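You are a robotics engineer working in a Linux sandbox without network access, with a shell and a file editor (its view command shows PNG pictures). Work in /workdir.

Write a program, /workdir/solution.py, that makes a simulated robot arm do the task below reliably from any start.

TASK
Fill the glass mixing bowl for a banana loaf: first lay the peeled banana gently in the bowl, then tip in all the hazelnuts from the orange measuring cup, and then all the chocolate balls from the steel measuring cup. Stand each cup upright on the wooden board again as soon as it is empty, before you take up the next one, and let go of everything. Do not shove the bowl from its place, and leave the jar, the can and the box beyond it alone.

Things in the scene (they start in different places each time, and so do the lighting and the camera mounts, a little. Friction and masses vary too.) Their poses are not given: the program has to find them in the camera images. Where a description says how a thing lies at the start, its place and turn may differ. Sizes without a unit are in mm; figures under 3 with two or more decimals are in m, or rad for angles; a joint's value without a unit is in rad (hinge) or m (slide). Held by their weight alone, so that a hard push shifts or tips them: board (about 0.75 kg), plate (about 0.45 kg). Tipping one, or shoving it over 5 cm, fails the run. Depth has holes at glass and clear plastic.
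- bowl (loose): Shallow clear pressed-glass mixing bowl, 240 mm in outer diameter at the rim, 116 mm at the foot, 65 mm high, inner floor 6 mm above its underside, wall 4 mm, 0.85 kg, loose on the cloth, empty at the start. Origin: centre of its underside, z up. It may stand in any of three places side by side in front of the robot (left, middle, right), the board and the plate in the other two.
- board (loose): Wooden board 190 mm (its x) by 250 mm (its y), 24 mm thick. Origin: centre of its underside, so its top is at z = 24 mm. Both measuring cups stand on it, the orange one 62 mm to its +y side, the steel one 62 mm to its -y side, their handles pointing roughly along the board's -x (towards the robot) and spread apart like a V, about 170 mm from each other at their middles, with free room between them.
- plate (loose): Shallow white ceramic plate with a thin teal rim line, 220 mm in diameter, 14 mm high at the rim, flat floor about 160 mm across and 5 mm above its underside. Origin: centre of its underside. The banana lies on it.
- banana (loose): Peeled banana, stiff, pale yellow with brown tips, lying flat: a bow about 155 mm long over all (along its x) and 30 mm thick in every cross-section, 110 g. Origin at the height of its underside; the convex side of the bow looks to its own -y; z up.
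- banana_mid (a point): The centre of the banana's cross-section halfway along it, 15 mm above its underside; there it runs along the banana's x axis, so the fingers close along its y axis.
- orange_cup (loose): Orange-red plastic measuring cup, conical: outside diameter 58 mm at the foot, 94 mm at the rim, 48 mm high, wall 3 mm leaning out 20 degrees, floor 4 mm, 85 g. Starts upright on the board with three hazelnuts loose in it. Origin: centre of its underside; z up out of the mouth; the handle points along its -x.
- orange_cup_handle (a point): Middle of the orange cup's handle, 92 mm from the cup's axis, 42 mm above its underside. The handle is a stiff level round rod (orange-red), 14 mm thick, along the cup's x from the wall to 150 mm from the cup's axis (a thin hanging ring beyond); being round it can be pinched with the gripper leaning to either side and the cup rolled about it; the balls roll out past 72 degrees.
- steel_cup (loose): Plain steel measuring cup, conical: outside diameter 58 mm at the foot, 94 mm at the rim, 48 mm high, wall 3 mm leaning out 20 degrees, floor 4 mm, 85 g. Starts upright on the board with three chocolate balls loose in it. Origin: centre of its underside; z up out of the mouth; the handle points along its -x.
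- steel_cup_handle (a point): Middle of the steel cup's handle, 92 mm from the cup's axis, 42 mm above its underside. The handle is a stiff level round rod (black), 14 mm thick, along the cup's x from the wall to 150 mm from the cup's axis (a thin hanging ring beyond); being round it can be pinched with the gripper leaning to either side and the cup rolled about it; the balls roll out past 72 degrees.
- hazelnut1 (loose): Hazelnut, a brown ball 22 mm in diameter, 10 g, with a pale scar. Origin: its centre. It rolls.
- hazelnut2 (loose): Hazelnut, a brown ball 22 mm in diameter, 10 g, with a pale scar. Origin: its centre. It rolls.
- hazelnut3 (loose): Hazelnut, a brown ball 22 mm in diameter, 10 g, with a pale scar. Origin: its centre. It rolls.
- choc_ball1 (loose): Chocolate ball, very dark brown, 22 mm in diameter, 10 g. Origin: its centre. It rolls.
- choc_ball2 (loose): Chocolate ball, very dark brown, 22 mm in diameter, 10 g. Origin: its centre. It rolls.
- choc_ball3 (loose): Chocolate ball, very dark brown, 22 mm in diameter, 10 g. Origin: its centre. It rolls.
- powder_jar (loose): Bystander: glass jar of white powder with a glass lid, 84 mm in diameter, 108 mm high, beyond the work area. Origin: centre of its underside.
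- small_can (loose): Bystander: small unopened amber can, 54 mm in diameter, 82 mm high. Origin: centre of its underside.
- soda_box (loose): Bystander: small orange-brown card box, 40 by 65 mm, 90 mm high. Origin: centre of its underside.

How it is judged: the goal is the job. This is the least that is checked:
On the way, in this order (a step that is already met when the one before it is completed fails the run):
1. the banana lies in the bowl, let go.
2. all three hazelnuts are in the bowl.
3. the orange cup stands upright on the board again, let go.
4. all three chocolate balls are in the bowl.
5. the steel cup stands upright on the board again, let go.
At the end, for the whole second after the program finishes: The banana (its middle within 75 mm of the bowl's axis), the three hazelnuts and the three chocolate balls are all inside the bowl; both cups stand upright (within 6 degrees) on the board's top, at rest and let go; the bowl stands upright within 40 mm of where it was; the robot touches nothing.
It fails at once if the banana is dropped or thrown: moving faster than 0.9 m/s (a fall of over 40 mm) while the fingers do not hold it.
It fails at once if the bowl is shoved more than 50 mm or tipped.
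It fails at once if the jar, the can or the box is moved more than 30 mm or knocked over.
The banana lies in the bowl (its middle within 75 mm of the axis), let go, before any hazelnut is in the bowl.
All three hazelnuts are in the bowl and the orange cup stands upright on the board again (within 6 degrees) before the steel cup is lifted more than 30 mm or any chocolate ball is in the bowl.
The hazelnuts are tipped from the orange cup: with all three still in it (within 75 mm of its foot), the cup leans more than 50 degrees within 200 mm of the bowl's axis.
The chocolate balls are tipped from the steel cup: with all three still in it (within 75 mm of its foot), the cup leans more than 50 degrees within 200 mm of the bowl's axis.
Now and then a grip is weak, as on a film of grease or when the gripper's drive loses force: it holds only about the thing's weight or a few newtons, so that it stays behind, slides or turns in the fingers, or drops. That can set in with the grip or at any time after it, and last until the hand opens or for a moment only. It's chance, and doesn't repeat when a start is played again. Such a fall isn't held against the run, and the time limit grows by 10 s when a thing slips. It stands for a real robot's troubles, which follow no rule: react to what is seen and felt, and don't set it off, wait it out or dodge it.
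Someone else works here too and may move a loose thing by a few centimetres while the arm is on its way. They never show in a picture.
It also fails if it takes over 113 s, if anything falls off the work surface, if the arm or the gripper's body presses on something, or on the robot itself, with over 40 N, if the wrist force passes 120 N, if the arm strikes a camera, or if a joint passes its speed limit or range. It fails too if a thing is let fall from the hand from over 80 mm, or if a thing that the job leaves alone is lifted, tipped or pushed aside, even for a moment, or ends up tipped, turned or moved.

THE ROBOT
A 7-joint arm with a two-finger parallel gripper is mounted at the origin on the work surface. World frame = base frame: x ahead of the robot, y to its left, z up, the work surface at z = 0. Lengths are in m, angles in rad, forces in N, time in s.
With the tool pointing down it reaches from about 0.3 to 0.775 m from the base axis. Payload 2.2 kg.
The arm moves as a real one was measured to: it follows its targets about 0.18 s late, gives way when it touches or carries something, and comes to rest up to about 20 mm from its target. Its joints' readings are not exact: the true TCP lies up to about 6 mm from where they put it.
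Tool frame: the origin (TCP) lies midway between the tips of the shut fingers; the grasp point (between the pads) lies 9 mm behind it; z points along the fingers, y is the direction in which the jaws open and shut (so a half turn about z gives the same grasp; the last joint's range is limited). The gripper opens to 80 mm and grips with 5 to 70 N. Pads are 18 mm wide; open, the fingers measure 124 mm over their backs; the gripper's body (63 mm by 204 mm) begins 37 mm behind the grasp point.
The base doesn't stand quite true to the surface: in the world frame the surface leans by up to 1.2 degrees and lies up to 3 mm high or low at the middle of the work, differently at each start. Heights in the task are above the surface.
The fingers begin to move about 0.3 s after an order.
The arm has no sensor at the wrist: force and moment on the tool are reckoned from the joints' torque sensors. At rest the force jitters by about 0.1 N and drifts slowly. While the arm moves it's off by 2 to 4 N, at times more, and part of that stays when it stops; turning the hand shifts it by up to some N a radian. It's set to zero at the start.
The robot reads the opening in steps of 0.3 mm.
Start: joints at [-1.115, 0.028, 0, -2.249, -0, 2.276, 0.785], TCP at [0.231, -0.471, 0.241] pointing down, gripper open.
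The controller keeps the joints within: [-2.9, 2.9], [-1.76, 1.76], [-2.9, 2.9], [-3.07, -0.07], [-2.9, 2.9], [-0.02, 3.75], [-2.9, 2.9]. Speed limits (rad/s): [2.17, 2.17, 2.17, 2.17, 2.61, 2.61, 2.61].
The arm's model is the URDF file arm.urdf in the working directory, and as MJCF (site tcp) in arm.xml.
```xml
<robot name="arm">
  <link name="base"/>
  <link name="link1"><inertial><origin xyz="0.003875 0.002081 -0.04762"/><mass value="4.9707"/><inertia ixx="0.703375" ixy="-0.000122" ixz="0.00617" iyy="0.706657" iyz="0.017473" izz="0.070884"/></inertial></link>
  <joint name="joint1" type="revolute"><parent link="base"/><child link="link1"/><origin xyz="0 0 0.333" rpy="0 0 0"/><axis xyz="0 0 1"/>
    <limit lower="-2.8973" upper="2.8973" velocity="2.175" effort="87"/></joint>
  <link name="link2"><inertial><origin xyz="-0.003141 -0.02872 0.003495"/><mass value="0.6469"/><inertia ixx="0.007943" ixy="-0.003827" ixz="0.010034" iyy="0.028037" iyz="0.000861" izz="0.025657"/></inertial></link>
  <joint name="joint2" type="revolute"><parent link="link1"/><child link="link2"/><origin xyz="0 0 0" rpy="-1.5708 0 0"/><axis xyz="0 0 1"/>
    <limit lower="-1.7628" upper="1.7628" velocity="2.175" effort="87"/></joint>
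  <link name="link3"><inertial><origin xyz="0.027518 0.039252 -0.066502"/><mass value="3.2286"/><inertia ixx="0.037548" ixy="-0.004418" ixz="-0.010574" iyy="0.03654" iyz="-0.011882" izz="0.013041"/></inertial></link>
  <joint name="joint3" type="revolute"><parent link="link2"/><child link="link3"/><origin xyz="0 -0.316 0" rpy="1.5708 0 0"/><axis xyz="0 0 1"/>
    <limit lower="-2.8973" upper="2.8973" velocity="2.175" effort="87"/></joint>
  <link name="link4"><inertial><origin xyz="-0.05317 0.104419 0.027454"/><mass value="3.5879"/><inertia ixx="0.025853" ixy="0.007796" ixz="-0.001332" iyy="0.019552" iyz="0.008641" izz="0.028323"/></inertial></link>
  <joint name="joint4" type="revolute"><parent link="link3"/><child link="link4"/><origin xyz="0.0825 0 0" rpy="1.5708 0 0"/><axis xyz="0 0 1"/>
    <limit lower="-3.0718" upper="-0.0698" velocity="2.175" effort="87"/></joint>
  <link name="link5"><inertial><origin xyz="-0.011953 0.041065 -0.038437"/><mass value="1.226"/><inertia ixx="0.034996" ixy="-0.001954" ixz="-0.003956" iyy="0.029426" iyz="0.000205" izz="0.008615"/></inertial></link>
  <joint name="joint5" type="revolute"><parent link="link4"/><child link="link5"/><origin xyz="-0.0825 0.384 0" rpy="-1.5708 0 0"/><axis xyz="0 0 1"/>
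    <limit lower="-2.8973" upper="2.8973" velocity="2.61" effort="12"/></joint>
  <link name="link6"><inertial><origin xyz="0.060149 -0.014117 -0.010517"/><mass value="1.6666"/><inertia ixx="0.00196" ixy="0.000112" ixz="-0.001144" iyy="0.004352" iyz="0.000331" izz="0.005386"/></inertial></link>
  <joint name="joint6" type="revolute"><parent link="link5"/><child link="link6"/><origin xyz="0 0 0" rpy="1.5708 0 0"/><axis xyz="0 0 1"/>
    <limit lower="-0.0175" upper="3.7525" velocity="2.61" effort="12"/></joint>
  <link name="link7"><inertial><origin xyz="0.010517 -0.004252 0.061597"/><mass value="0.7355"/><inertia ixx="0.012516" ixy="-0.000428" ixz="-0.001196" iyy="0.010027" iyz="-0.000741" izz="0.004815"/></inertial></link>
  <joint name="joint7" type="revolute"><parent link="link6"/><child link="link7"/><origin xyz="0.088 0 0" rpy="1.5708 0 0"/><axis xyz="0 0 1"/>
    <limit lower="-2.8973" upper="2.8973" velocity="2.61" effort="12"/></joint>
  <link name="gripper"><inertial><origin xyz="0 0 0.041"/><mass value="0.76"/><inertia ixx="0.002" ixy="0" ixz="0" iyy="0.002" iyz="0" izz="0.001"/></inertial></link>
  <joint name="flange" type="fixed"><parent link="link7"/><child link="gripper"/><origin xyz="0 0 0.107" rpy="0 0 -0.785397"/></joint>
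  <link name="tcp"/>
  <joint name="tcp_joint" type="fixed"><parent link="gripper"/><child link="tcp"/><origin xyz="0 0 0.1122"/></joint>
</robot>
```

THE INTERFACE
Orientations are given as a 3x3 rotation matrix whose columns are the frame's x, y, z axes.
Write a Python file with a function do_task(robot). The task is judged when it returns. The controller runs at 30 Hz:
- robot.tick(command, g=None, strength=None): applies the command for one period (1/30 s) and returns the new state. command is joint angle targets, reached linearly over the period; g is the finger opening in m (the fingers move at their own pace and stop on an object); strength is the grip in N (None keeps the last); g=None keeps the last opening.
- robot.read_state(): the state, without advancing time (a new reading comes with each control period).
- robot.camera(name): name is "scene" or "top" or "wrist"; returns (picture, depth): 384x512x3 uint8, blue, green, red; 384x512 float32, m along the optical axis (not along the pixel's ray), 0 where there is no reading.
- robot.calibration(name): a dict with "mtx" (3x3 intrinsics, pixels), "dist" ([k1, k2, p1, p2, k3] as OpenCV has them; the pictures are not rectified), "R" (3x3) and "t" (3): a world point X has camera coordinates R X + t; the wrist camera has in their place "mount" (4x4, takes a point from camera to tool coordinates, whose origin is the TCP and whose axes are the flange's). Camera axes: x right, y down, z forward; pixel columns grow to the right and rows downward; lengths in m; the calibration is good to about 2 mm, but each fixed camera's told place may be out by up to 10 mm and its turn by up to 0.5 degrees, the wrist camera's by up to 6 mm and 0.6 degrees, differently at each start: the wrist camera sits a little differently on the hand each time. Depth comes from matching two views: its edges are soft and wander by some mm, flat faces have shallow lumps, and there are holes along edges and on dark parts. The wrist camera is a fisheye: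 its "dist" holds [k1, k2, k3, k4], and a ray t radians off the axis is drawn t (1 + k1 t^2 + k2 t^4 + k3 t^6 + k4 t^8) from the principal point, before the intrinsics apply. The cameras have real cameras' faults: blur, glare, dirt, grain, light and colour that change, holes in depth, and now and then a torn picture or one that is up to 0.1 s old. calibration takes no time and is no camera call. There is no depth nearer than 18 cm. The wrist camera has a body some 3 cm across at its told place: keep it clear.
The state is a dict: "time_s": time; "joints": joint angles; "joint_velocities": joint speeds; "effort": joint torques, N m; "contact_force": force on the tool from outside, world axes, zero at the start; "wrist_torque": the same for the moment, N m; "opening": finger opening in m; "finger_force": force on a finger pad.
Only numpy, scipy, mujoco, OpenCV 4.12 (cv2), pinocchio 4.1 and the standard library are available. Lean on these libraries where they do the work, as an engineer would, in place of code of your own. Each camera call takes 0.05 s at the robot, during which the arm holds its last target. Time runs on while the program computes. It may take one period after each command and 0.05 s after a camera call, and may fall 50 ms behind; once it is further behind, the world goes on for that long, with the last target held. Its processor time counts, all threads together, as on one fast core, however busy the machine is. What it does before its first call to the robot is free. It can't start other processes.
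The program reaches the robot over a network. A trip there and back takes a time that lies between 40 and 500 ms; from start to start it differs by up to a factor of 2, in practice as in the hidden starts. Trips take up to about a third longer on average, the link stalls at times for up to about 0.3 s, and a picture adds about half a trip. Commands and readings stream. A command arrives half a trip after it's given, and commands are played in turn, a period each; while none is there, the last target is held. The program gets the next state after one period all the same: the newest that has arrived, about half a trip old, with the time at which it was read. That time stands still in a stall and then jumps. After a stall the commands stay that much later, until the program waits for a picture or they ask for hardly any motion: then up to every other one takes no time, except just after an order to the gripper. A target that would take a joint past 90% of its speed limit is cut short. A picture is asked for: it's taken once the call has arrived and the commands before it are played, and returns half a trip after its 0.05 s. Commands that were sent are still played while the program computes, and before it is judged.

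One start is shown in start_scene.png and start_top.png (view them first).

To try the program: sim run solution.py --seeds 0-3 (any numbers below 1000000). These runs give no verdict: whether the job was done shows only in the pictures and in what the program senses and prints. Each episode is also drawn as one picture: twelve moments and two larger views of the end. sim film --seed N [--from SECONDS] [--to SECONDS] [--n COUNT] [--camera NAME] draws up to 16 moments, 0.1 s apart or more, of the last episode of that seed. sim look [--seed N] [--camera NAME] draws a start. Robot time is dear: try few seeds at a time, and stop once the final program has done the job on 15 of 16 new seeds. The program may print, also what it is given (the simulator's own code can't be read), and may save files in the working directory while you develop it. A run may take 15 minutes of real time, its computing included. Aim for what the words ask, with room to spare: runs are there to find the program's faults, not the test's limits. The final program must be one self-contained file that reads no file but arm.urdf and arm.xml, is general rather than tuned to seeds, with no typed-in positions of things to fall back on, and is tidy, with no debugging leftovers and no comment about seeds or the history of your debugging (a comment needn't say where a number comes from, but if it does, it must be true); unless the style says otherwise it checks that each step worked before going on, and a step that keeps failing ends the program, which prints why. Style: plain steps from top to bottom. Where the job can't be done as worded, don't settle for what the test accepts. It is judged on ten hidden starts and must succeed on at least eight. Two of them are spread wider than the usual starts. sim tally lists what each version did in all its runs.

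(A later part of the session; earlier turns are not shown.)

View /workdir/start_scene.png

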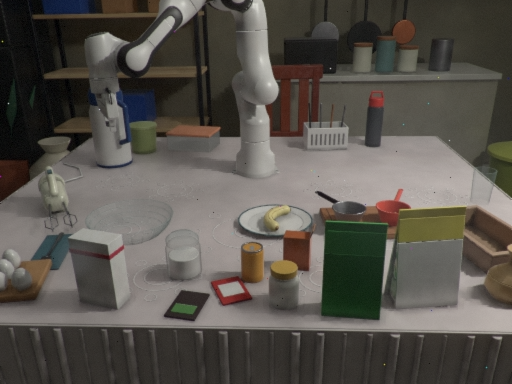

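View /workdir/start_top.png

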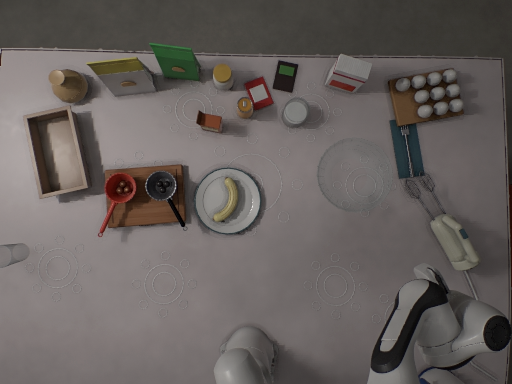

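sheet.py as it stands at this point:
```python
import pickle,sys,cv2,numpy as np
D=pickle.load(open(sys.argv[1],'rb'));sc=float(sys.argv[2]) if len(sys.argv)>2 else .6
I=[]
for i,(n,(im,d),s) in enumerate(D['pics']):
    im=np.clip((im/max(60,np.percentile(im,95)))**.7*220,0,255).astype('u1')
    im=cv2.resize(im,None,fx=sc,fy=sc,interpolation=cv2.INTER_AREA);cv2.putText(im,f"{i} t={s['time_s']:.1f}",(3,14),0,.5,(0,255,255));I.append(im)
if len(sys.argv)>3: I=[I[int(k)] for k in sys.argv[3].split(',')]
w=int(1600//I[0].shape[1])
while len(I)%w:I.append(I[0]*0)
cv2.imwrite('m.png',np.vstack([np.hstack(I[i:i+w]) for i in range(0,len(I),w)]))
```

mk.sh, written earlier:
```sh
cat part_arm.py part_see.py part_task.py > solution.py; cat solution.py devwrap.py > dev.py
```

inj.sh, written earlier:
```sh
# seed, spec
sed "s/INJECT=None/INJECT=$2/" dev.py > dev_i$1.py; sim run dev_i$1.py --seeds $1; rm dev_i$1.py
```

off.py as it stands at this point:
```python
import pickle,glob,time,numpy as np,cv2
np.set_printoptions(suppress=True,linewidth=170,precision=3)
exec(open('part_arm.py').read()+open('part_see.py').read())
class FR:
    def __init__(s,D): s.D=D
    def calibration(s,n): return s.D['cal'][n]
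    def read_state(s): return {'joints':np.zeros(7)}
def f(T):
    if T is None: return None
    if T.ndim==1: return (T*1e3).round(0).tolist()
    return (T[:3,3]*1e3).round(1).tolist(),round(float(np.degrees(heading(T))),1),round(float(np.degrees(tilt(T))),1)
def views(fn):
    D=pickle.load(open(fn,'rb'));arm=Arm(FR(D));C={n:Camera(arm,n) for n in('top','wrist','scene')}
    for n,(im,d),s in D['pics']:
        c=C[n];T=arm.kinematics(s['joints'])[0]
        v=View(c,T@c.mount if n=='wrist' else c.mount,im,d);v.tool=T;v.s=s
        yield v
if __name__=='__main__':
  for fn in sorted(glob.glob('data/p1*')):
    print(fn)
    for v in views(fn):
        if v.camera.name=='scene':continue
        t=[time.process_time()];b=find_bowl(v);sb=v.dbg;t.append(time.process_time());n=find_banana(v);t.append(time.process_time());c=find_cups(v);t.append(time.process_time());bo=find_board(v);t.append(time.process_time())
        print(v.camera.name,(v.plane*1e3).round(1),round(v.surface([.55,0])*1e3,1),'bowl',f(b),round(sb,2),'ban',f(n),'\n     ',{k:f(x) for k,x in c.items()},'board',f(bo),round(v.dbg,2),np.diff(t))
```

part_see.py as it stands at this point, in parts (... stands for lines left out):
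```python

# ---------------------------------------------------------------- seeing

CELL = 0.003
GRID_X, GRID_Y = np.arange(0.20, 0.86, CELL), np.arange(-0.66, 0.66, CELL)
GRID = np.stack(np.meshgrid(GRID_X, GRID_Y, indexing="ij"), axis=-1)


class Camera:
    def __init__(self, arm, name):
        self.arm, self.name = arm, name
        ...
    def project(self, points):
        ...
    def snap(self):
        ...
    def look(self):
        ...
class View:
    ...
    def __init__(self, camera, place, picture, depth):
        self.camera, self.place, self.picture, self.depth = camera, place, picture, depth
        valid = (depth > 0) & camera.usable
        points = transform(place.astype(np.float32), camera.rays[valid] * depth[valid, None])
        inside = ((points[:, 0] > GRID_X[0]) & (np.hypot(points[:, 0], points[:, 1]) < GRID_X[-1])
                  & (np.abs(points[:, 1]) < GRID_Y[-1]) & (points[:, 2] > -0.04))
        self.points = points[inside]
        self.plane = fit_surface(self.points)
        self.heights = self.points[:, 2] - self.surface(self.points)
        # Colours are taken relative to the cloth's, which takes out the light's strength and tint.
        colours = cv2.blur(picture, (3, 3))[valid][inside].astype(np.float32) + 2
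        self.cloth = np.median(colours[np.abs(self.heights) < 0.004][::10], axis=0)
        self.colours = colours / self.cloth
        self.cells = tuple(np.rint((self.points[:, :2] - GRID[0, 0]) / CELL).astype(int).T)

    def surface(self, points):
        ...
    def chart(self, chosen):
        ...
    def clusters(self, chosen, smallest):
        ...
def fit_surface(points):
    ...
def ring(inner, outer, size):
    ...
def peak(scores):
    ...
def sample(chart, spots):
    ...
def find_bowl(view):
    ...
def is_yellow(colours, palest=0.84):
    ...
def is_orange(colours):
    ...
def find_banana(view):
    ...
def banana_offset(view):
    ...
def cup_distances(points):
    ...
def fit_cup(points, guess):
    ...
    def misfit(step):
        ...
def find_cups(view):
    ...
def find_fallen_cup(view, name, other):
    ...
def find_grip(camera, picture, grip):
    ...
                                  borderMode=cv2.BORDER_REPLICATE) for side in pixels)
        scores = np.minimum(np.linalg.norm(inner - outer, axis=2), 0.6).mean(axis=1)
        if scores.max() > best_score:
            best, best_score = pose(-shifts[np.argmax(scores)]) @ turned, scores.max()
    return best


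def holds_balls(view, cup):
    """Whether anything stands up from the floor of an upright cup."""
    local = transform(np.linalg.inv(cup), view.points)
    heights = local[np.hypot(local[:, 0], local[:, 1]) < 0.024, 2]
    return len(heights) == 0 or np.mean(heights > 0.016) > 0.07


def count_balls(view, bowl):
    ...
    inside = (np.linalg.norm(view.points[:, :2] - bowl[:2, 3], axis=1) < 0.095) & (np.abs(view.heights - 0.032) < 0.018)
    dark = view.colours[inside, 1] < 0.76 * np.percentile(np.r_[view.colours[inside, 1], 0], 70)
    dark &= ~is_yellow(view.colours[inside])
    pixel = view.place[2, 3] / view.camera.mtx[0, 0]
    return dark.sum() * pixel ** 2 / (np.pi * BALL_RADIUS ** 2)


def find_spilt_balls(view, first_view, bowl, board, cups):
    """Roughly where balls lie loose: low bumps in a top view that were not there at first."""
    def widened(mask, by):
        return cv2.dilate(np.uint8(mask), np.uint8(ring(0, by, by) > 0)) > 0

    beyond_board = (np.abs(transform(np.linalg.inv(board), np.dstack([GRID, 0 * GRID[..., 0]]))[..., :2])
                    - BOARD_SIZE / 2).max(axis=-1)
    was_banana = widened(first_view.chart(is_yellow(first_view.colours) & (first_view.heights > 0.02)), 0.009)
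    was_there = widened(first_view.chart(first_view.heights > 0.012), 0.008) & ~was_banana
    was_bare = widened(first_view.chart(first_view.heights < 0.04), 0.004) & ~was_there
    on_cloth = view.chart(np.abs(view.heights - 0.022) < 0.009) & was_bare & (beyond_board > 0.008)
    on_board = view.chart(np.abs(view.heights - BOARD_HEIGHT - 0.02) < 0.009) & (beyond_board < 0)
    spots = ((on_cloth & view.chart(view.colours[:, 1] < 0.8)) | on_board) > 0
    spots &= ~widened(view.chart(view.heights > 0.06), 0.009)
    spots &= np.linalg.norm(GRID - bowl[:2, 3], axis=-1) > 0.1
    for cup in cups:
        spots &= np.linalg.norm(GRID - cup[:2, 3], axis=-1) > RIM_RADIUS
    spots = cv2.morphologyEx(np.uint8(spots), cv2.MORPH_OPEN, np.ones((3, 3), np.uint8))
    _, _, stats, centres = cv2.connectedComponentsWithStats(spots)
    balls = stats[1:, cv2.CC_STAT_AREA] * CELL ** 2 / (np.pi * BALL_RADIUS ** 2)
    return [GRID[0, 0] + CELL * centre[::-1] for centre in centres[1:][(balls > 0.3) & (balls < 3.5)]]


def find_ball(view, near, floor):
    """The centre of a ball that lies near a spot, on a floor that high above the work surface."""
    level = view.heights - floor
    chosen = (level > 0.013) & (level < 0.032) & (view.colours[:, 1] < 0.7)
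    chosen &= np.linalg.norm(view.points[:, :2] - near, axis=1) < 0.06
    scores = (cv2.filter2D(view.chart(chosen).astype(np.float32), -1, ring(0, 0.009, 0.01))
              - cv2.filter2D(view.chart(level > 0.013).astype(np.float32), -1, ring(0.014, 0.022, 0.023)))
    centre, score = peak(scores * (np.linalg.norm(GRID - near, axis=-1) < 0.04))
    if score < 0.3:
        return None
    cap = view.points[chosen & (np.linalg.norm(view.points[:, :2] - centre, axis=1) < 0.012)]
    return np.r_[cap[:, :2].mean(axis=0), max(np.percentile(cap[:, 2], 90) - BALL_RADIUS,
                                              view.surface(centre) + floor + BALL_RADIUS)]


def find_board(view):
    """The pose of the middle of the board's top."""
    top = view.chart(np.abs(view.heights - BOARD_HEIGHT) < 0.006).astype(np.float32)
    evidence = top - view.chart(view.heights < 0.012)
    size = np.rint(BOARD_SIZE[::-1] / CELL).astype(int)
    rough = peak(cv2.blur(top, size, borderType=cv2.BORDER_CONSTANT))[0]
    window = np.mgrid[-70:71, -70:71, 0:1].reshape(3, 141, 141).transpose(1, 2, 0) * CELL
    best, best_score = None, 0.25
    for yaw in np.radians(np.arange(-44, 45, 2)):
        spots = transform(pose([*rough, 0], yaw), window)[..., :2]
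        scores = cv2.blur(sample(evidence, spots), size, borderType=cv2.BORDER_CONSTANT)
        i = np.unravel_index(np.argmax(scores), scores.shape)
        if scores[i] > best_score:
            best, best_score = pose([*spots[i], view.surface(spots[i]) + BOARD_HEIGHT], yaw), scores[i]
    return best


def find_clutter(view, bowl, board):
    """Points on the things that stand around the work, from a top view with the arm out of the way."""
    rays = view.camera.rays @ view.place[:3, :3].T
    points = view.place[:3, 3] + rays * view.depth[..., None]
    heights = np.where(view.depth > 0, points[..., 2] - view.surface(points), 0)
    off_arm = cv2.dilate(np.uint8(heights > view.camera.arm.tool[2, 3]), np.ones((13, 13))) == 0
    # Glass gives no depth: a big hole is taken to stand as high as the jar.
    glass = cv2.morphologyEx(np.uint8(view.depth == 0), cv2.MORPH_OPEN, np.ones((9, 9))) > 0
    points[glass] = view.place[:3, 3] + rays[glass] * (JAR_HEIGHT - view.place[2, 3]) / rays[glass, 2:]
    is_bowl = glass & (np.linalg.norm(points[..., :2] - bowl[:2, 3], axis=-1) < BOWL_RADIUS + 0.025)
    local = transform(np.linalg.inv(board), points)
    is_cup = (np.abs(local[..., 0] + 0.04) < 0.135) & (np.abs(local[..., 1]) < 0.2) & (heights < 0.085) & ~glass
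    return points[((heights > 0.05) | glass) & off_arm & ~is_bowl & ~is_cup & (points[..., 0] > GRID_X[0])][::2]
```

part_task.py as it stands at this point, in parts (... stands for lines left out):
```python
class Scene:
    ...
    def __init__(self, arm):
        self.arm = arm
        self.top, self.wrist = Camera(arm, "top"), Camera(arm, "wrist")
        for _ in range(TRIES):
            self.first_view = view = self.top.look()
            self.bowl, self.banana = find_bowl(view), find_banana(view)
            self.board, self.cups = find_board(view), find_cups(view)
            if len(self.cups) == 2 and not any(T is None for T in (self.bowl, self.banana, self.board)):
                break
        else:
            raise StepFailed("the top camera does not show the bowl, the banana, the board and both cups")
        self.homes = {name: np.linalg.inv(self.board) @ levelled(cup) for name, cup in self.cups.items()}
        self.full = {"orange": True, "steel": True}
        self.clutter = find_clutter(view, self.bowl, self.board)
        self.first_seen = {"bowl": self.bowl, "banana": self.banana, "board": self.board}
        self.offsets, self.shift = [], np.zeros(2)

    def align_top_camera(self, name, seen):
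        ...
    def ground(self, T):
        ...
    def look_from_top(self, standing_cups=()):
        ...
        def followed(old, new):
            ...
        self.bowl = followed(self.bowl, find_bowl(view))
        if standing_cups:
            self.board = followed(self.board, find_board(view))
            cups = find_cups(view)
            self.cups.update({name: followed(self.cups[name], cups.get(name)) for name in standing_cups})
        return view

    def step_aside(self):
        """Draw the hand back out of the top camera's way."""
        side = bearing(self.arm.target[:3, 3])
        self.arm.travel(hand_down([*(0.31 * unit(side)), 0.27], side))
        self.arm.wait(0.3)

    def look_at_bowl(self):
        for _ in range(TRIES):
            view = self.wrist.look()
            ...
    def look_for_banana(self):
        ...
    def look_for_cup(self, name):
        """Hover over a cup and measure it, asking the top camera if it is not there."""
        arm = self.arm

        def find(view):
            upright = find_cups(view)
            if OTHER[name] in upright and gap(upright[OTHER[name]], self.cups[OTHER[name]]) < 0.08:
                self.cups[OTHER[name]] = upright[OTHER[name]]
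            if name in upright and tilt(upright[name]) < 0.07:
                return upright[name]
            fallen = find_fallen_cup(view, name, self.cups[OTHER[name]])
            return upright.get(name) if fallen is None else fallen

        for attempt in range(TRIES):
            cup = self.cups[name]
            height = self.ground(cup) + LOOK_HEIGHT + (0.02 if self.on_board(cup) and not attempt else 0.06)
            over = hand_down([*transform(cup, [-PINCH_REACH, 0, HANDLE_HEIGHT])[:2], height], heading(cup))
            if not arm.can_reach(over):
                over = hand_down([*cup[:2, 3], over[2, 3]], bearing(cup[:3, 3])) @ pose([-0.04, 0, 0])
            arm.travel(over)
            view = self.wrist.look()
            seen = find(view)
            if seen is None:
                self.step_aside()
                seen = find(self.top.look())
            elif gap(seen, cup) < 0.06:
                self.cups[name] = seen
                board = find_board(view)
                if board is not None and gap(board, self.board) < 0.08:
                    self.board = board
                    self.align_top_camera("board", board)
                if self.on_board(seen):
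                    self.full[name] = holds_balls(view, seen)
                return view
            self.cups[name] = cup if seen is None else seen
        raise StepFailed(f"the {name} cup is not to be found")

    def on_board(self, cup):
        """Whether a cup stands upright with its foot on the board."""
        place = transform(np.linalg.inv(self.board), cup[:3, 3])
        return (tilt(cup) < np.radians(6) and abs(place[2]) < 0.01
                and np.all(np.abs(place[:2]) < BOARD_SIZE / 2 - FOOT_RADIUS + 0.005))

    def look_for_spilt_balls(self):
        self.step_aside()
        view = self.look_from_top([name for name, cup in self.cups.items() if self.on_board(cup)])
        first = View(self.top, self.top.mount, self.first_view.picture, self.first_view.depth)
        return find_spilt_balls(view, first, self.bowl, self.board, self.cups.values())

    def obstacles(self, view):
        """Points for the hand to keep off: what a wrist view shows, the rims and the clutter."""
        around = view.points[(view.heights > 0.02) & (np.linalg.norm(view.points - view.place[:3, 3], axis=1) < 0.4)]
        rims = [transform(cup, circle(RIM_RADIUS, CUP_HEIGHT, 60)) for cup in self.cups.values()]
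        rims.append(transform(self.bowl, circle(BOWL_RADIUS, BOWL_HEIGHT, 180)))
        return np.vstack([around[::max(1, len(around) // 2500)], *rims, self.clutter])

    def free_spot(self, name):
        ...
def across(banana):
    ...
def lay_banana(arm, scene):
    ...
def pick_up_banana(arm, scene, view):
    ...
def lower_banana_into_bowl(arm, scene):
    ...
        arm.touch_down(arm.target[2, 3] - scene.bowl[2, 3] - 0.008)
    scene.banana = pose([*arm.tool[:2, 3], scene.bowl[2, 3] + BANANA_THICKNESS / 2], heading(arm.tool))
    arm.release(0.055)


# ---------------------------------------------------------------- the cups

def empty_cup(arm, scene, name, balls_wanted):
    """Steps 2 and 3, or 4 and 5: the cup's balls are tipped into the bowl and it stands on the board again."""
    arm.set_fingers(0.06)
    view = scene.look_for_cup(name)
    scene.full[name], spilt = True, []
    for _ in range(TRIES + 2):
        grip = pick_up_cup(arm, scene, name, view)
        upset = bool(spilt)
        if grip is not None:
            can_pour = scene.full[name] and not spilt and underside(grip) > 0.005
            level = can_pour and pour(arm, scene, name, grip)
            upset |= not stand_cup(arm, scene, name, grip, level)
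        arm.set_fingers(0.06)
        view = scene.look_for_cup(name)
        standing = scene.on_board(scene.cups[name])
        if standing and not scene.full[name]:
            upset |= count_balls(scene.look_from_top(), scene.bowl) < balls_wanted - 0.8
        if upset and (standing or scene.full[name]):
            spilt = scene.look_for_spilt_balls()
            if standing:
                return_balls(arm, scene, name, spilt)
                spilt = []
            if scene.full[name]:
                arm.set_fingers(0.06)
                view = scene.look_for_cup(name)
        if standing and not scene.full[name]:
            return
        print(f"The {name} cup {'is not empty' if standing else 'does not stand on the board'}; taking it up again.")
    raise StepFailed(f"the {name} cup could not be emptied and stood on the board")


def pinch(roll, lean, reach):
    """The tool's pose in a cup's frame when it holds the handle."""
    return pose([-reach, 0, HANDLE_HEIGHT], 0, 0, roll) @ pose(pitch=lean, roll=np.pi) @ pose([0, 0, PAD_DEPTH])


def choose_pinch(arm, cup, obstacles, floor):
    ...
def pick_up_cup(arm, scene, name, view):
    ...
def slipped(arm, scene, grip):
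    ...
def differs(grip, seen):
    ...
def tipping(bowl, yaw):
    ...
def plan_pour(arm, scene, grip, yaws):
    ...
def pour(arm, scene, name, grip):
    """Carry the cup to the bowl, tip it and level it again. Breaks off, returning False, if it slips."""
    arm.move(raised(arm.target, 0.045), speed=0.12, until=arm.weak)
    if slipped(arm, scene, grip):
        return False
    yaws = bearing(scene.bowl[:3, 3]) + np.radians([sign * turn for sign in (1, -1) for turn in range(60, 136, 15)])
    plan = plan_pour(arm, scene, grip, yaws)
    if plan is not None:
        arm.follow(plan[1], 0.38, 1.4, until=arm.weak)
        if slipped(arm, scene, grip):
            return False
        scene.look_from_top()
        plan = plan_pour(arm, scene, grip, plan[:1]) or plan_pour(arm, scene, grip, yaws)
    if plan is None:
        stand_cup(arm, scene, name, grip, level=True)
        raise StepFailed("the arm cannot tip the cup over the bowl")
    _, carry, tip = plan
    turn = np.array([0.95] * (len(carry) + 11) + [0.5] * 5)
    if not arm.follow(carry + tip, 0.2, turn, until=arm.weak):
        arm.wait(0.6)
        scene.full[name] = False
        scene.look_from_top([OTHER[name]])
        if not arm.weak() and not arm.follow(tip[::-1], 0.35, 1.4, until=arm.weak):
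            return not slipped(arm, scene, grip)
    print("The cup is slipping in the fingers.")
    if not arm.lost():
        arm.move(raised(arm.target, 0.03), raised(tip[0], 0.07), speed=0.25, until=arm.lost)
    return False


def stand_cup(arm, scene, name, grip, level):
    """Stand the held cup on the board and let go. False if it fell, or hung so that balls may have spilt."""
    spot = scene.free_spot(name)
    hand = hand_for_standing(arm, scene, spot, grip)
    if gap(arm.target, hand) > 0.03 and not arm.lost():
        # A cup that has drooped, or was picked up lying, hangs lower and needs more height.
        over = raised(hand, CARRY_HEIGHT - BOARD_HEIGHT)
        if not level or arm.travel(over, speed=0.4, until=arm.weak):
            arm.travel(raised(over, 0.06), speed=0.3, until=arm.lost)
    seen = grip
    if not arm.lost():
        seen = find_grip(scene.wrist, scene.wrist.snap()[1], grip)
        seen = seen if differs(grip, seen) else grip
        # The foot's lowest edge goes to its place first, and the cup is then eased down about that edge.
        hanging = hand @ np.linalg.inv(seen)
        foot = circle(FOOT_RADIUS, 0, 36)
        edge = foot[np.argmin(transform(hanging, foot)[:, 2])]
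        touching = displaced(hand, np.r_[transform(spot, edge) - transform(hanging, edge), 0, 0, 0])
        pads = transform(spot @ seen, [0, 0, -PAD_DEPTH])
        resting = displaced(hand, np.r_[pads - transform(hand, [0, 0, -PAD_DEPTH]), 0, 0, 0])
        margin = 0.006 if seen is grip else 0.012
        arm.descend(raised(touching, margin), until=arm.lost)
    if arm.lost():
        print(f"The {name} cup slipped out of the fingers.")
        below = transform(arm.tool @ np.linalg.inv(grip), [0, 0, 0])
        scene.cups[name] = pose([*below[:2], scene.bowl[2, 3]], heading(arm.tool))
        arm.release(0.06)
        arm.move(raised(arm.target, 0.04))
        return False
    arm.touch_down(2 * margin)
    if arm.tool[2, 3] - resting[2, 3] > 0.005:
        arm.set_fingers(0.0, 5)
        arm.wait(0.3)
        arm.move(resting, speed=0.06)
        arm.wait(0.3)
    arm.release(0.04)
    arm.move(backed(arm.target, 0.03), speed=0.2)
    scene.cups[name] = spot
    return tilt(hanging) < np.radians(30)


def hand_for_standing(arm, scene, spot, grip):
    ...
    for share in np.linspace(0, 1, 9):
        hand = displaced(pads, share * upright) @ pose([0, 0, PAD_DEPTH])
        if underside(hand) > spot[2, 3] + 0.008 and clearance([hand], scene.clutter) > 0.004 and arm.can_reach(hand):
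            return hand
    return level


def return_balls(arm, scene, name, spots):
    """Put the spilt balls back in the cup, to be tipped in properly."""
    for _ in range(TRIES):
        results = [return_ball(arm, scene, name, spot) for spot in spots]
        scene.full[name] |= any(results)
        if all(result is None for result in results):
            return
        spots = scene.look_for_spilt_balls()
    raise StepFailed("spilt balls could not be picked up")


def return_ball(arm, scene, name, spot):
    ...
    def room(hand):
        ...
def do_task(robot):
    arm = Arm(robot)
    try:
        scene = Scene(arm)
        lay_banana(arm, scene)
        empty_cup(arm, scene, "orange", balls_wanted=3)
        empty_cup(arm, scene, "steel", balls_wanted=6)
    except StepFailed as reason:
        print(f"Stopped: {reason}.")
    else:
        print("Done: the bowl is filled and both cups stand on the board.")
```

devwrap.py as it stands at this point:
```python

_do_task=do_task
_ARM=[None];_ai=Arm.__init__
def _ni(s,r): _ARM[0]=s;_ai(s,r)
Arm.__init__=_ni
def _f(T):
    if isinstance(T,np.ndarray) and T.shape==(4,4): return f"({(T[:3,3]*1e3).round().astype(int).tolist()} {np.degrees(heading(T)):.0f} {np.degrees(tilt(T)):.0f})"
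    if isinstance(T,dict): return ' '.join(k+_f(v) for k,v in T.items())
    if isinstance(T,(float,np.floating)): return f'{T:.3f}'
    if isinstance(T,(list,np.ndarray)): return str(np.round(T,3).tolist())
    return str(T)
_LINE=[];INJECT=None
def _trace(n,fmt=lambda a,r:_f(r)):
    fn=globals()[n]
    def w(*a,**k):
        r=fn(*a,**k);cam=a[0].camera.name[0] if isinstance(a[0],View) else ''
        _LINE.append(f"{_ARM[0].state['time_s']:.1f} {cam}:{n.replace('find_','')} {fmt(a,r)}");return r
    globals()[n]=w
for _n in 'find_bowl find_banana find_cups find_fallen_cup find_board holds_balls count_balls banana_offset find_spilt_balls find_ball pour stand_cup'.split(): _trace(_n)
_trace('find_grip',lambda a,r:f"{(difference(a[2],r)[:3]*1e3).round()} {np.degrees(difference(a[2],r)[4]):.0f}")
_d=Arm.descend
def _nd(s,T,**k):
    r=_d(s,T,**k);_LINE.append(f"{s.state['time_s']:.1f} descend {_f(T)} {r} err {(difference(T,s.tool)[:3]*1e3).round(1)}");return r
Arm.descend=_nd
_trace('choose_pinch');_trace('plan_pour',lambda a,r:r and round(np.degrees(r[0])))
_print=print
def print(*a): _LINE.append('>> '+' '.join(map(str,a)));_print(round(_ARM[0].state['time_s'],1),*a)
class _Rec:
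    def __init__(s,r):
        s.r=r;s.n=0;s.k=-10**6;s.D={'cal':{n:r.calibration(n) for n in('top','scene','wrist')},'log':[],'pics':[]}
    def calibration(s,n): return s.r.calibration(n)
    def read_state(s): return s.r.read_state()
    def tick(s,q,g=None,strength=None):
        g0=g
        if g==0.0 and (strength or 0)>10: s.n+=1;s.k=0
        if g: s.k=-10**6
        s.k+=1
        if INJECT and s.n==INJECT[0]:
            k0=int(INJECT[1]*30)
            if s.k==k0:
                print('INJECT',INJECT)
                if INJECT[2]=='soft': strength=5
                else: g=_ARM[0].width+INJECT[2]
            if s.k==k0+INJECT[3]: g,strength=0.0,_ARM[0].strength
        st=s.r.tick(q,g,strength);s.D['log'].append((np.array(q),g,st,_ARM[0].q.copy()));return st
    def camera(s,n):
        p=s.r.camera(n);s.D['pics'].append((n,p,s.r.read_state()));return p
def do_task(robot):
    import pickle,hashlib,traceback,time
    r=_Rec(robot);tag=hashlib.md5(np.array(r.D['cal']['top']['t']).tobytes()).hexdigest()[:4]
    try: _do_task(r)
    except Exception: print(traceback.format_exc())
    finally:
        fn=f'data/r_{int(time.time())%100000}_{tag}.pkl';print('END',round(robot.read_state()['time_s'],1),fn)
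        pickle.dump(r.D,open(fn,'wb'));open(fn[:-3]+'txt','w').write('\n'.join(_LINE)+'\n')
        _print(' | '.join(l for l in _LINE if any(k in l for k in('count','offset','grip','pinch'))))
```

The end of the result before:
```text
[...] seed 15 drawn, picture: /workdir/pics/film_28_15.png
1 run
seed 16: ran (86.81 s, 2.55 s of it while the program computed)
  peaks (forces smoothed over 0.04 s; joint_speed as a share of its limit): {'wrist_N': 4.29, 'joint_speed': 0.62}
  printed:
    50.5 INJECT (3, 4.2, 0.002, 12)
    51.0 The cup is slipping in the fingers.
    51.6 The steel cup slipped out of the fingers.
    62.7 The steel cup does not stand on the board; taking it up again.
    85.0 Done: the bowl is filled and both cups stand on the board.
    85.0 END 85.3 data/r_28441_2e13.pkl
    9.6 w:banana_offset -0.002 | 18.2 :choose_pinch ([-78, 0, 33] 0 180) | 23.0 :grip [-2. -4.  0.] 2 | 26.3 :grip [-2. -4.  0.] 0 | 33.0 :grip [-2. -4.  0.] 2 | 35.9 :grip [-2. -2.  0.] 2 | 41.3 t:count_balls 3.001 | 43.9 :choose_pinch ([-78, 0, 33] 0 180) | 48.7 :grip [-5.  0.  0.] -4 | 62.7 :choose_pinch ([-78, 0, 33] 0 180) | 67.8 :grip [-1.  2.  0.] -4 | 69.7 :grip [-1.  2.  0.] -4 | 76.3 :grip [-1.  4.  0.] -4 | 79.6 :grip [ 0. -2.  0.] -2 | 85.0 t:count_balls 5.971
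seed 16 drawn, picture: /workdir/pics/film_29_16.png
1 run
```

```bash
cd /workdir; sed -n '/INJECT/,$p' data/r_28461_782e.txt | head -32;sed -n '/INJECT/,$p' data/r_28441_2e13.txt | head -24; python3 sheet.py data/r_28461_782e.pkl 0.78 6,7,8,9,10,11,12,13,19,20,21,30
```

View /workdir/m.png

```text
>> INJECT (2, 3.7, 0.002, 12)
>> The cup is slipping in the fingers.
24.9 :pour False
>> The orange cup slipped out of the fingers.
26.9 :stand_cup False
28.1 w:cups orange([584, 48, 15] 31 6)
28.1 w:fallen_cup ([592, 46, 15] 34 3)
30.2 w:cups orange([590, 47, 9] 34 0)
30.2 w:board None
31.9 t:bowl ([629, 330, 4] 0 0)
31.9 t:board ([488, -272, 17] 6 0)
31.9 t:cups orange([597, 52, 8] 35 5) steel([526, -329, 17] 35 2)
31.9 t:spilt_balls [[0.473, -0.044]]
34.4 w:cups orange([590, 47, 9] 34 1)
34.4 w:board None
>> The orange cup does not stand on the board; taking it up again.
34.4 :choose_pinch ([-78, 0, 33] 0 180)
36.6 descend ([525, 3, 41] 34 179) True err [-1.6 -0.5 -2.1]
40.4 :grip [-4. -2.  0.] 0
42.1 descend ([427, -176, 61] -22 180) True err [-2.7  0.7 -2.5]
44.8 :stand_cup True
46.3 w:cups steel([518, -332, 22] 33 1) orange([503, -204, 23] -22 1)
46.3 w:board ([479, -270, 21] 6 0)
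46.3 w:holds_balls True
47.9 t:bowl ([629, 330, 5] 0 0)
47.9 t:board ([485, -270, 17] 8 0)
47.9 t:cups steel([522, -324, 19] 35 7) orange([507, -200, 18] -20 2)
47.9 t:spilt_balls []
50.2 w:cups steel([519, -332, 23] 33 1) orange([504, -205, 25] -22 0)
50.2 w:board ([483, -273, 23] 6 0)
50.2 w:holds_balls True
>> The orange cup is not empty; taking it up again.
>> INJECT (3, 4.2, 0.002, 12)
>> The cup is slipping in the fingers.
51.0 :pour False
>> The steel cup slipped out of the fingers.
53.0 :stand_cup False
54.2 w:cups steel([606, 110, 10] 132 0)
56.1 w:cups orange([452, -267, 38] -17 1)
56.1 w:fallen_cup ([608, 111, 8] 131 1)
56.1 w:board ([423, -333, 39] 4 0)
59.1 t:bowl ([614, 294, 4] 0 0)
59.1 t:board ([428, -330, 37] 6 0)
59.1 t:cups orange([454, -268, 35] -16 3)
59.1 t:spilt_balls []
62.7 w:cups steel([608, 111, 8] 132 1) orange([452, -270, 40] -17 3)
62.7 w:board ([423, -333, 40] 4 0)
>> The steel cup does not stand on the board; taking it up again.
62.7 :choose_pinch ([-78, 0, 33] 0 180)
64.9 descend ([660, 53, 42] 132 179) True err [-2.4  2.6 -2.1]
67.8 :grip [-1.  2.  0.] -4
67.8 :plan_pour 116
69.7 :grip [-1.  2.  0.] -4
69.7 t:bowl ([614, 294, 3] 0 0)
69.7 :plan_pour 116
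73.3 t:bowl ([614, 294, 3] 0 0)
```

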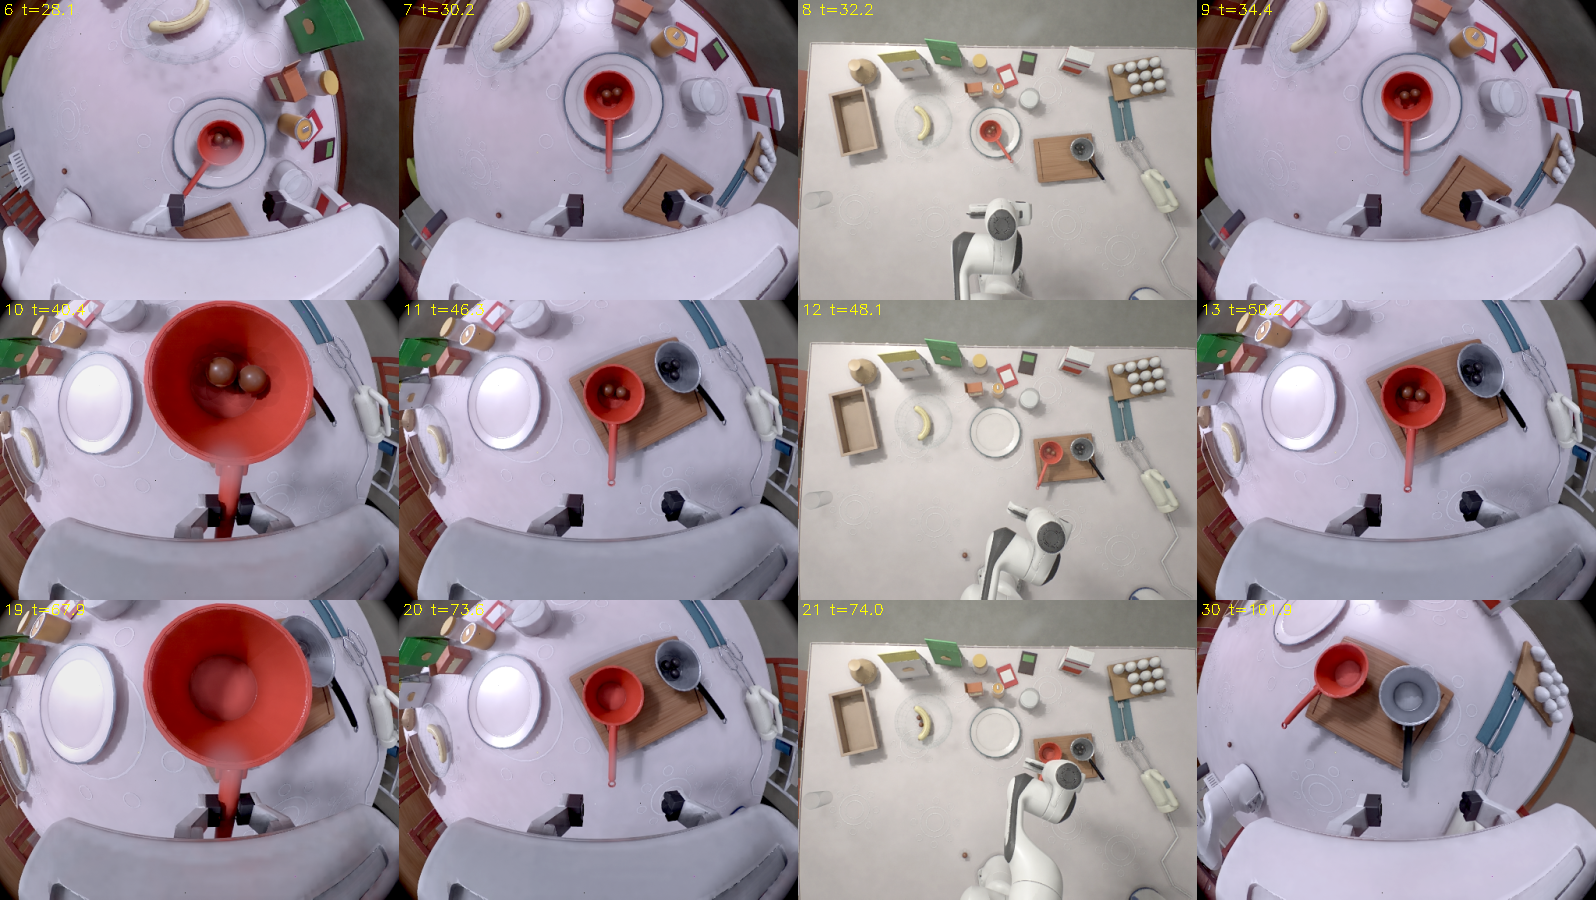

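```bash
cd /workdir; cat > v14.py <<'E'
from off import *
def ball_tops(view, chosen, thr=0.5):
    scores = cv2.filter2D(view.chart(chosen).astype(np.float32), -1, ring(0, 0.0075, 0.009))
    tops=[]
    while len(tops)<9:
        c,s=peak(scores)
        if s<thr:break
        on=chosen&(np.linalg.norm(view.points[:,:2]-c,axis=1)<.011)
        p=view.points[on];c=p[p[:,2]>=np.percentile(p[:,2],60),:2].mean(0) if 0 else c
        tops.append(round(float(s),1));scores[np.linalg.norm(GRID-c,axis=-1)<.0165]=0
    return tops
def vol(view,cup):
    l=transform(np.linalg.inv(cup),view.points);r=np.hypot(l[:,0],l[:,1]);m=r<0.029
    return round(float(np.mean(l[m,2]>.015)),2)
for fn in sorted(glob.glob('data/r_*pkl'))[4:]:
    D=pickle.load(open(fn,'rb'))
    if len(D['pics'])<10: continue
    arm=Arm(FR(D));C={n:Camera(arm,n) for n in('top','wrist')};o=[];o2=[];b=None
    for n,p,s in D['pics']:
        arm.state=s;c=C[n]
        if s['opening']<.04 or arm.tool[2,3]<.18:continue
        v=View(c,arm.tool@c.mount if n=='wrist' else c.mount,*p)
        if n=='top':
            b=find_bowl(v)
            if b is None or s['time_s']<1: continue
            ins=(np.linalg.norm(v.points[:,:2]-b[:2,3],axis=1)<.095)&(v.heights>.017)&(v.heights<.05)
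            dark=ins&(v.colours[:,1]<.76*np.percentile(v.colours[ins,1],70))&~is_yellow(v.colours)
            o.append((len(ball_tops(v,dark)),round(float(count_balls(v,b)),1)))
        else:
            for k,T in find_cups(v).items():
                if gap(T,arm.tool)<.11:o2.append(k[0]+str(vol(v,T)))
    print(fn,o,*o2)
E
python3 v14.py
```

```text
data/r_26732_3205.pkl [(6, 6.2)] o0.0 s0.44 s0.0
data/r_26732_cd6c.pkl [(6, 5.8)] o0.45 o0.0 s0.41 s0.0
data/r_26735_8aaf.pkl [(6, 6.1)] o0.45 o0.0 s0.43 s0.0
data/r_27264_18eb.pkl [(3, 3.1), (6, 5.1), (6, 5.2)] o0.46 o0.0 s0.46 s0.0
data/r_27265_6709.pkl [(3, 3.0), (6, 4.6), (6, 5.3)] o0.41 o0.0 s0.44 s0.0
data/r_27296_ef50.pkl [(3, 2.6), (3, 2.4), (6, 5.3), (6, 5.0)] o0.49 o0.0 s0.4 s0.41 s0.36 s0.0
data/r_27502_c355.pkl [(0, 0.5), (3, 2.9), (6, 5.5), (6, 5.6)] o0.42 o0.39 o0.43 o0.0 s0.47 s0.44 s0.0
data/r_27562_3ccd.pkl [(3, 2.1), (3, 3.4)] o0.42 s0.39 o0.0
data/r_27664_dcb6.pkl [(3, 2.9), (6, 5.6), (6, 5.2)] o0.44 o0.42 o0.0 s0.41 s0.0
data/r_27864_a651.pkl [(3, 3.2), (3, 3.4), (6, 5.7)] o0.41 o0.0 s0.44 s0.0
data/r_27904_edc3.pkl [(1, 1.1), (4, 3.1), (2, 1.8), (6, 4.2), (6, 5.9)] o0.44 o0.45 o0.29 o0.29 o0.0 s0.44 s0.0
data/r_27930_7f0b.pkl [(0, 0.3), (3, 3.5), (6, 5.9), (6, 6.9)] o0.45 o0.32 o0.32 s0.43 s0.39 o0.42 o0.44 o0.42 o0.0 s0.45 s0.0
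data/r_28267_16f4.pkl [(3, 3.1), (6, 6.2)] o0.43 o0.0 s0.38 s0.0
data/r_28269_782e.pkl [(3, 3.0), (6, 6.4)] o0.46 o0.0 s0.45 s0.0
data/r_28272_2e13.pkl [(3, 2.6), (6, 5.5)] o0.43 o0.0 s0.43 s0.0
data/r_28285_743f.pkl [(3, 3.3), (6, 6.3)] o0.45 o0.43 o0.0 s0.4 s0.0
data/r_28441_2e13.pkl [(3, 2.9), (3, 2.9), (6, 6.0)] o0.45 o0.0 s0.44 s0.41 s0.35 s0.0
data/r_28461_782e.pkl [(0, 0.7), (0, 0.2), (2, 1.9), (2, 1.8), (5, 4.7), (5, 4.8)] o0.45 o0.21 o0.27 o0.26 o0.29 o0.29 o0.0 s0.46 s0.0
```

```bash
cd /workdir; python3 - <<'E'
def rep(s,a,b):
    assert a in s,a
    return s.replace(a,b)
def cut(s,a,b,new):
    i=s.index(a);j=s.index(b,i);return s[:i]+new+s[j:]
s=open('part_see.py').read()
s=rep(s,"np.arange(0.20, 0.86, CELL)","np.arange(0.08, 0.86, CELL)")
s=rep(s,'''        inside = ((points[:, 0] > GRID_X[0]) & (np.hypot(points[:, 0], points[:, 1]) < GRID_X[-1])
''','''        reach = np.hypot(points[:, 0], points[:, 1])
        inside = ((points[:, 0] > GRID_X[0]) & (reach > BASE_RADIUS) & (reach < GRID_X[-1])
''')
s=rep(s,"CELL = 0.003\n","BASE_RADIUS = 0.18                  # nothing nearer the base than this is looked at\nCELL = 0.003\n")
s=rep(s,"    return points[((heights > 0.05) | glass) & off_arm & ~is_bowl & ~is_cup & (points[..., 0] > GRID_X[0])][::2]","    return points[((heights > 0.05) | glass) & off_arm & ~is_bowl & ~is_cup & (points[..., 0] > BASE_RADIUS)][::2]")
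s=cut(s,"def holds_balls","def find_spilt_balls",'''def count_in_cup(view, cup):
    """How many balls an upright cup holds, from the share of its floor that they cover."""
    local = transform(np.linalg.inv(cup), view.points)
    heights = local[np.hypot(local[:, 0], local[:, 1]) < FOOT_RADIUS, 2]
    if len(heights) == 0:
        return 3
    return min(3, int(np.mean(heights > 0.015) * (FOOT_RADIUS / BALL_RADIUS) ** 2 + 0.6))


def ball_tops(view, chosen):
    """The centres of the ball-sized spots that the chosen points cover."""
    scores = cv2.filter2D(view.chart(chosen).astype(np.float32), -1, ring(0, 0.0075, 0.009))
    tops = []
    while len(tops) < 9:
        centre, score = peak(scores)
        if score < 0.5:
            break
        tops.append(centre)
        scores[np.linalg.norm(GRID - centre, axis=-1) < 1.5 * BALL_RADIUS] = 0
    return tops


def count_in_bowl(view, bowl):
    """How many balls show in the bowl, as bumps darker than the banana."""
    bumps = (np.linalg.norm(view.points[:, :2] - bowl[:2, 3], axis=1) < 0.095) & (np.abs(view.heights - 0.034) < 0.017)
    if not bumps.any():
        return 0
    dark = view.colours[:, 1] < 0.76 * np.percentile(view.colours[bumps, 1], 70)
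    return len(ball_tops(view, bumps & dark & ~is_yellow(view.colours)))


''')
s=rep(s,'''        spots &= np.linalg.norm(GRID - cup[:2, 3], axis=-1) > RIM_RADIUS
''','''        for point, radius in (([0, 0, 0], RIM_RADIUS), ([-HANDLE_REACH, 0, HANDLE_HEIGHT], 0.022)):
            spots &= np.linalg.norm(GRID - transform(cup, point)[:2], axis=-1) > radius
''')
s=cut(s,"    scores = (cv2.filter2D(view.chart(chosen).astype(np.float32), -1, ring(0, 0.009, 0.01))","def find_board",'''    scores = (cv2.filter2D(view.chart(chosen).astype(np.float32), -1, ring(0, 0.009, 0.01))
              - cv2.filter2D(view.chart(level > 0.013).astype(np.float32), -1, ring(0.014, 0.022, 0.023)))
    centre, score = peak(scores * (np.linalg.norm(GRID - near, axis=-1) < 0.04))
    if score < 0.3:
        return None
    cap = view.points[chosen & (np.linalg.norm(view.points[:, :2] - centre, axis=1) < 0.012)]
    top = np.percentile(cap[:, 2], 90)
    crown = cap[cap[:, 2] > top - 0.004, :2].mean(axis=0)
    return np.r_[crown, max(top - BALL_RADIUS, view.surface(centre) + floor + BALL_RADIUS)]


''')
open('part_see.py','w').write(s)

s=open('part_task.py').read()
s=rep(s,'self.full = {"orange": True, "steel": True}','self.balls = {"orange": 3, "steel": 3}')
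s=rep(s,'''                if self.on_board(seen):
                    self.full[name] = holds_balls(view, seen)
''','''                if tilt(seen) < 0.1:
                    self.balls[name] = count_in_cup(view, seen)
                else:
                    self.balls[name] = min(self.balls[name], 1)
''')
s=rep(s,'''    def step_aside(self):
        """Draw the hand back out of the top camera's way."""
        side = bearing(self.arm.target[:3, 3])
''','''    def step_aside(self, turn=0.0):
        """Draw the hand back out of the top camera's way, and by turn towards the other side."""
        side = bearing(self.arm.target[:3, 3])
        side -= np.copysign(turn, side)
''')
s=cut(s,"    def look_for_spilt_balls","    def obstacles",'''    def accounts_for(self, name, wanted, view):
        """Whether the balls in the cup and those a view shows in the bowl make up the number wanted."""
        return self.balls[name] + count_in_bowl(view, self.bowl) >= wanted

    def look_for_spilt_balls(self, name, wanted):
        """Where loose balls lie, if any are missing. A second look uncovers what the arm hid in the first."""
        first = View(self.top, self.top.mount, self.first_view.picture, self.first_view.depth)
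        for turn in (0.0, 1.0):
            self.step_aside(turn)
            view = self.look_from_top([other for other, cup in self.cups.items() if self.on_board(cup)])
            if self.accounts_for(name, wanted, view):
                break
            spots = find_spilt_balls(view, first, self.bowl, self.board, self.cups.values())
            if spots or not self.on_board(self.cups[name]):
                return spots
        return []

''')
s=cut(s,"def empty_cup","def pinch(",'''def empty_cup(arm, scene, name, wanted):
    """Steps 2 and 3, or 4 and 5: the cup is tipped out, leaving `wanted` balls in the bowl, and stood on the board."""
    view = scene.look_for_cup(name)
    scene.balls[name], spilt = 3, []
    for _ in range(TRIES + 2):
        grip = pick_up_cup(arm, scene, name, view)
        if grip is not None:
            can_pour = scene.balls[name] > 0 and not spilt and underside(grip) > 0.005
            level = can_pour and pour(arm, scene, name, grip)
            stand_cup(arm, scene, name, grip, level)

        view = scene.look_for_cup(name)
        standing = scene.on_board(scene.cups[name])
        # Spilt balls go back in the cup once it stands on the board, and are tipped in with the rest.
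        sure = scene.balls[name] == 3 or scene.accounts_for(name, wanted, scene.look_from_top())
        spilt = []
        if not sure and (standing or scene.balls[name] > 0):
            spilt = scene.look_for_spilt_balls(name, wanted)
            if standing:
                return_balls(arm, scene, name, wanted, spilt)
                spilt = []
            if scene.balls[name] > 0:
                view = scene.look_for_cup(name)

        if standing and scene.balls[name] == 0:
            if not sure:
                check_bowl(arm, scene, name, wanted)
            return
        print(f"The {name} cup {'is not empty' if standing else 'does not stand on the board'}; taking it up again.")
    raise StepFailed(f"the {name} cup could not be emptied and stood on the board")


def check_bowl(arm, scene, name, wanted):
    """Settle a doubtful count of the balls in the bowl, from close above it if need be."""
    if scene.accounts_for(name, wanted, scene.look_from_top()):
        return
    arm.travel(hand_down(scene.bowl[:3, 3] + [0, 0, LOOK_HEIGHT], bearing(scene.bowl[:3, 3])) @ pose([-0.05, 0, 0]))
    if not any(scene.accounts_for(name, wanted, scene.look_at_bowl()) for _ in range(2)):
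        raise StepFailed(f"a ball from the {name} cup is not in the bowl and cannot be found")


''')
s=rep(s,'''        for attempt in range(TRIES):
            cup = self.cups[name]''','''        arm.set_fingers(0.06)
        for attempt in range(TRIES):
            cup = self.cups[name]''')
s=rep(s,"scene.full[name] = False","scene.balls[name] = 0")
s=rep(s,''' False if it fell, or hung so that balls may have spilt.''',''' Unless it is known to hang level, it is carried higher.''')
s=rep(s,'''        # A cup that has drooped, or was picked up lying, hangs lower and needs more height.
''','')
s=rep(s,"        arm.move(raised(arm.target, 0.04))\n        return False\n","        return\n").replace("    return tilt(hanging) < np.radians(30)\n","")
s=rep(s,"        arm.release(0.06)\n        return\n","        arm.release(0.06)\n        arm.move(raised(arm.target, 0.04))\n        return\n")
s=cut(s,"def return_balls","# ------",'''def return_balls(arm, scene, name, wanted, spots):
    """Put the balls at those spots back in the cup, looking again for any that get away."""
    for _ in range(TRIES):
        results = [return_ball(arm, scene, name, spot) for spot in spots]
        scene.balls[name] += results.count(True)
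        if all(result is None for result in results) or scene.balls[name] >= 3:
            return
        spots = scene.look_for_spilt_balls(name, wanted)
    raise StepFailed("spilt balls could not be picked up")


def return_ball(arm, scene, name, spot):
    """Put the ball at a spot in the cup. None if no ball is to be had there, False if it got away."""
    on_board = np.all(np.abs(transform(np.linalg.inv(scene.board), [*spot, 0])[:2]) < BOARD_SIZE / 2)
    floor = BOARD_HEIGHT if on_board else 0.0
    lean = np.interp(np.linalg.norm(spot), [0.22, 0.34], [0.5, 0])  # near the base the fingers must point inwards

    def hand_at(point, turn=0.0):
        return pose(point, bearing(spot), lean) @ hand_down([0, 0, -0.004], turn)

    over = backed(hand_at([*spot, scene.first_view.surface(spot) + floor]), 0.17)
    if not arm.can_reach(over) or clearance([over], scene.clutter) < 0.02:
        return None
    arm.set_fingers(0.044)
    arm.travel(over)
    view = scene.wrist.look()
    ball = find_ball(view, spot, floor)
    if ball is None:
        return None
    obstacles = scene.obstacles(view)
    beside = view.points[(np.linalg.norm(view.points - ball, axis=1) > 0.015) & (view.points[:, 2] > ball[2] - 0.002)]
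    hands = [hand_at(ball, turn) for turn in np.radians([0, 30, -30, 60, -60, 90] if lean == 0 else [0])]
    hands = [hand for hand in hands if clearance([hand], obstacles) > 0.005 and arm.can_reach(hand)]
    if not hands:
        return None
    print("Putting a spilt ball back in the cup.")
    held = (arm.descend(min(hands, key=lambda hand: in_fingers_way(hand, 0.044, beside)))
            and arm.grip(2 * BALL_RADIUS, 15, weight=0.1))
    if held:
        cup = scene.cups[name]
        inside = hand_down(cup[:3, 3] + [0, 0, 0.034], heading(cup))
        arm.travel(raised(inside, 0.06), until=arm.lost)
        held = not arm.lost() and arm.descend(inside)
    arm.release(0.036)
    return bool(held)


''')
s=s.replace("balls_wanted=","wanted=")
open('part_task.py','w').write(s)
s=open('devwrap.py').read().replace("holds_balls count_balls","count_in_cup count_in_bowl").replace("('count','offset','grip','pinch')","('count',)");open('devwrap.py','w').write(s)
E
sh mk.sh; sh inj.sh 15 "(2,3.7,0.002,12)" > o1 & sh inj.sh 17 "(3,3.5,0.002,12)" > o2 &  wait; cat o1 o2
```

```text
seed 15: ran (75.68 s, 1.76 s of it while the program computed)
  peaks (forces smoothed over 0.04 s; joint_speed as a share of its limit): {'wrist_N': 4.25, 'joint_speed': 0.63}
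  printed:
    21.5 The orange cup's handle was not held firmly.
    24.1 The orange cup is not empty; taking it up again.
    73.9 Done: the bowl is filled and both cups stand on the board.
    73.9 END 74.2 data/r_28653_782e.pkl
    18.4 w:count_in_cup 3 | 24.1 w:count_in_cup 3 | 47.4 w:count_in_cup 0 | 47.4 t:count_in_bowl 3 | 50.3 w:count_in_cup 3 | 73.9 w:count_in_cup 0 | 73.9 t:count_in_bowl 6
seed 15 drawn, picture: /workdir/pics/film_30_15.png
1 run
seed 17: ran (74.84 s, 2.05 s of it while the program computed)
  peaks (forces smoothed over 0.04 s; joint_speed as a share of its limit): {'wrist_N': 5.85, 'joint_speed': 0.64}
  printed:
    48.0 INJECT (3, 3.5, 0.002, 12)
    48.6 The cup is slipping in the fingers.
    49.2 The steel cup slipped out of the fingers.
    52.0 The steel cup does not stand on the board; taking it up again.
    73.0 Done: the bowl is filled and both cups stand on the board.
    73.0 END 73.4 data/r_28655_92ba.pkl
    17.1 w:count_in_cup 3 | 39.1 w:count_in_cup 0 | 39.1 t:count_in_bowl 3 | 42.0 w:count_in_cup 3 | 52.0 w:count_in_cup 3 | 73.0 w:count_in_cup 0 | 73.0 t:count_in_bowl 6
seed 17 drawn, picture: /workdir/pics/film_31_17.png
1 run
```

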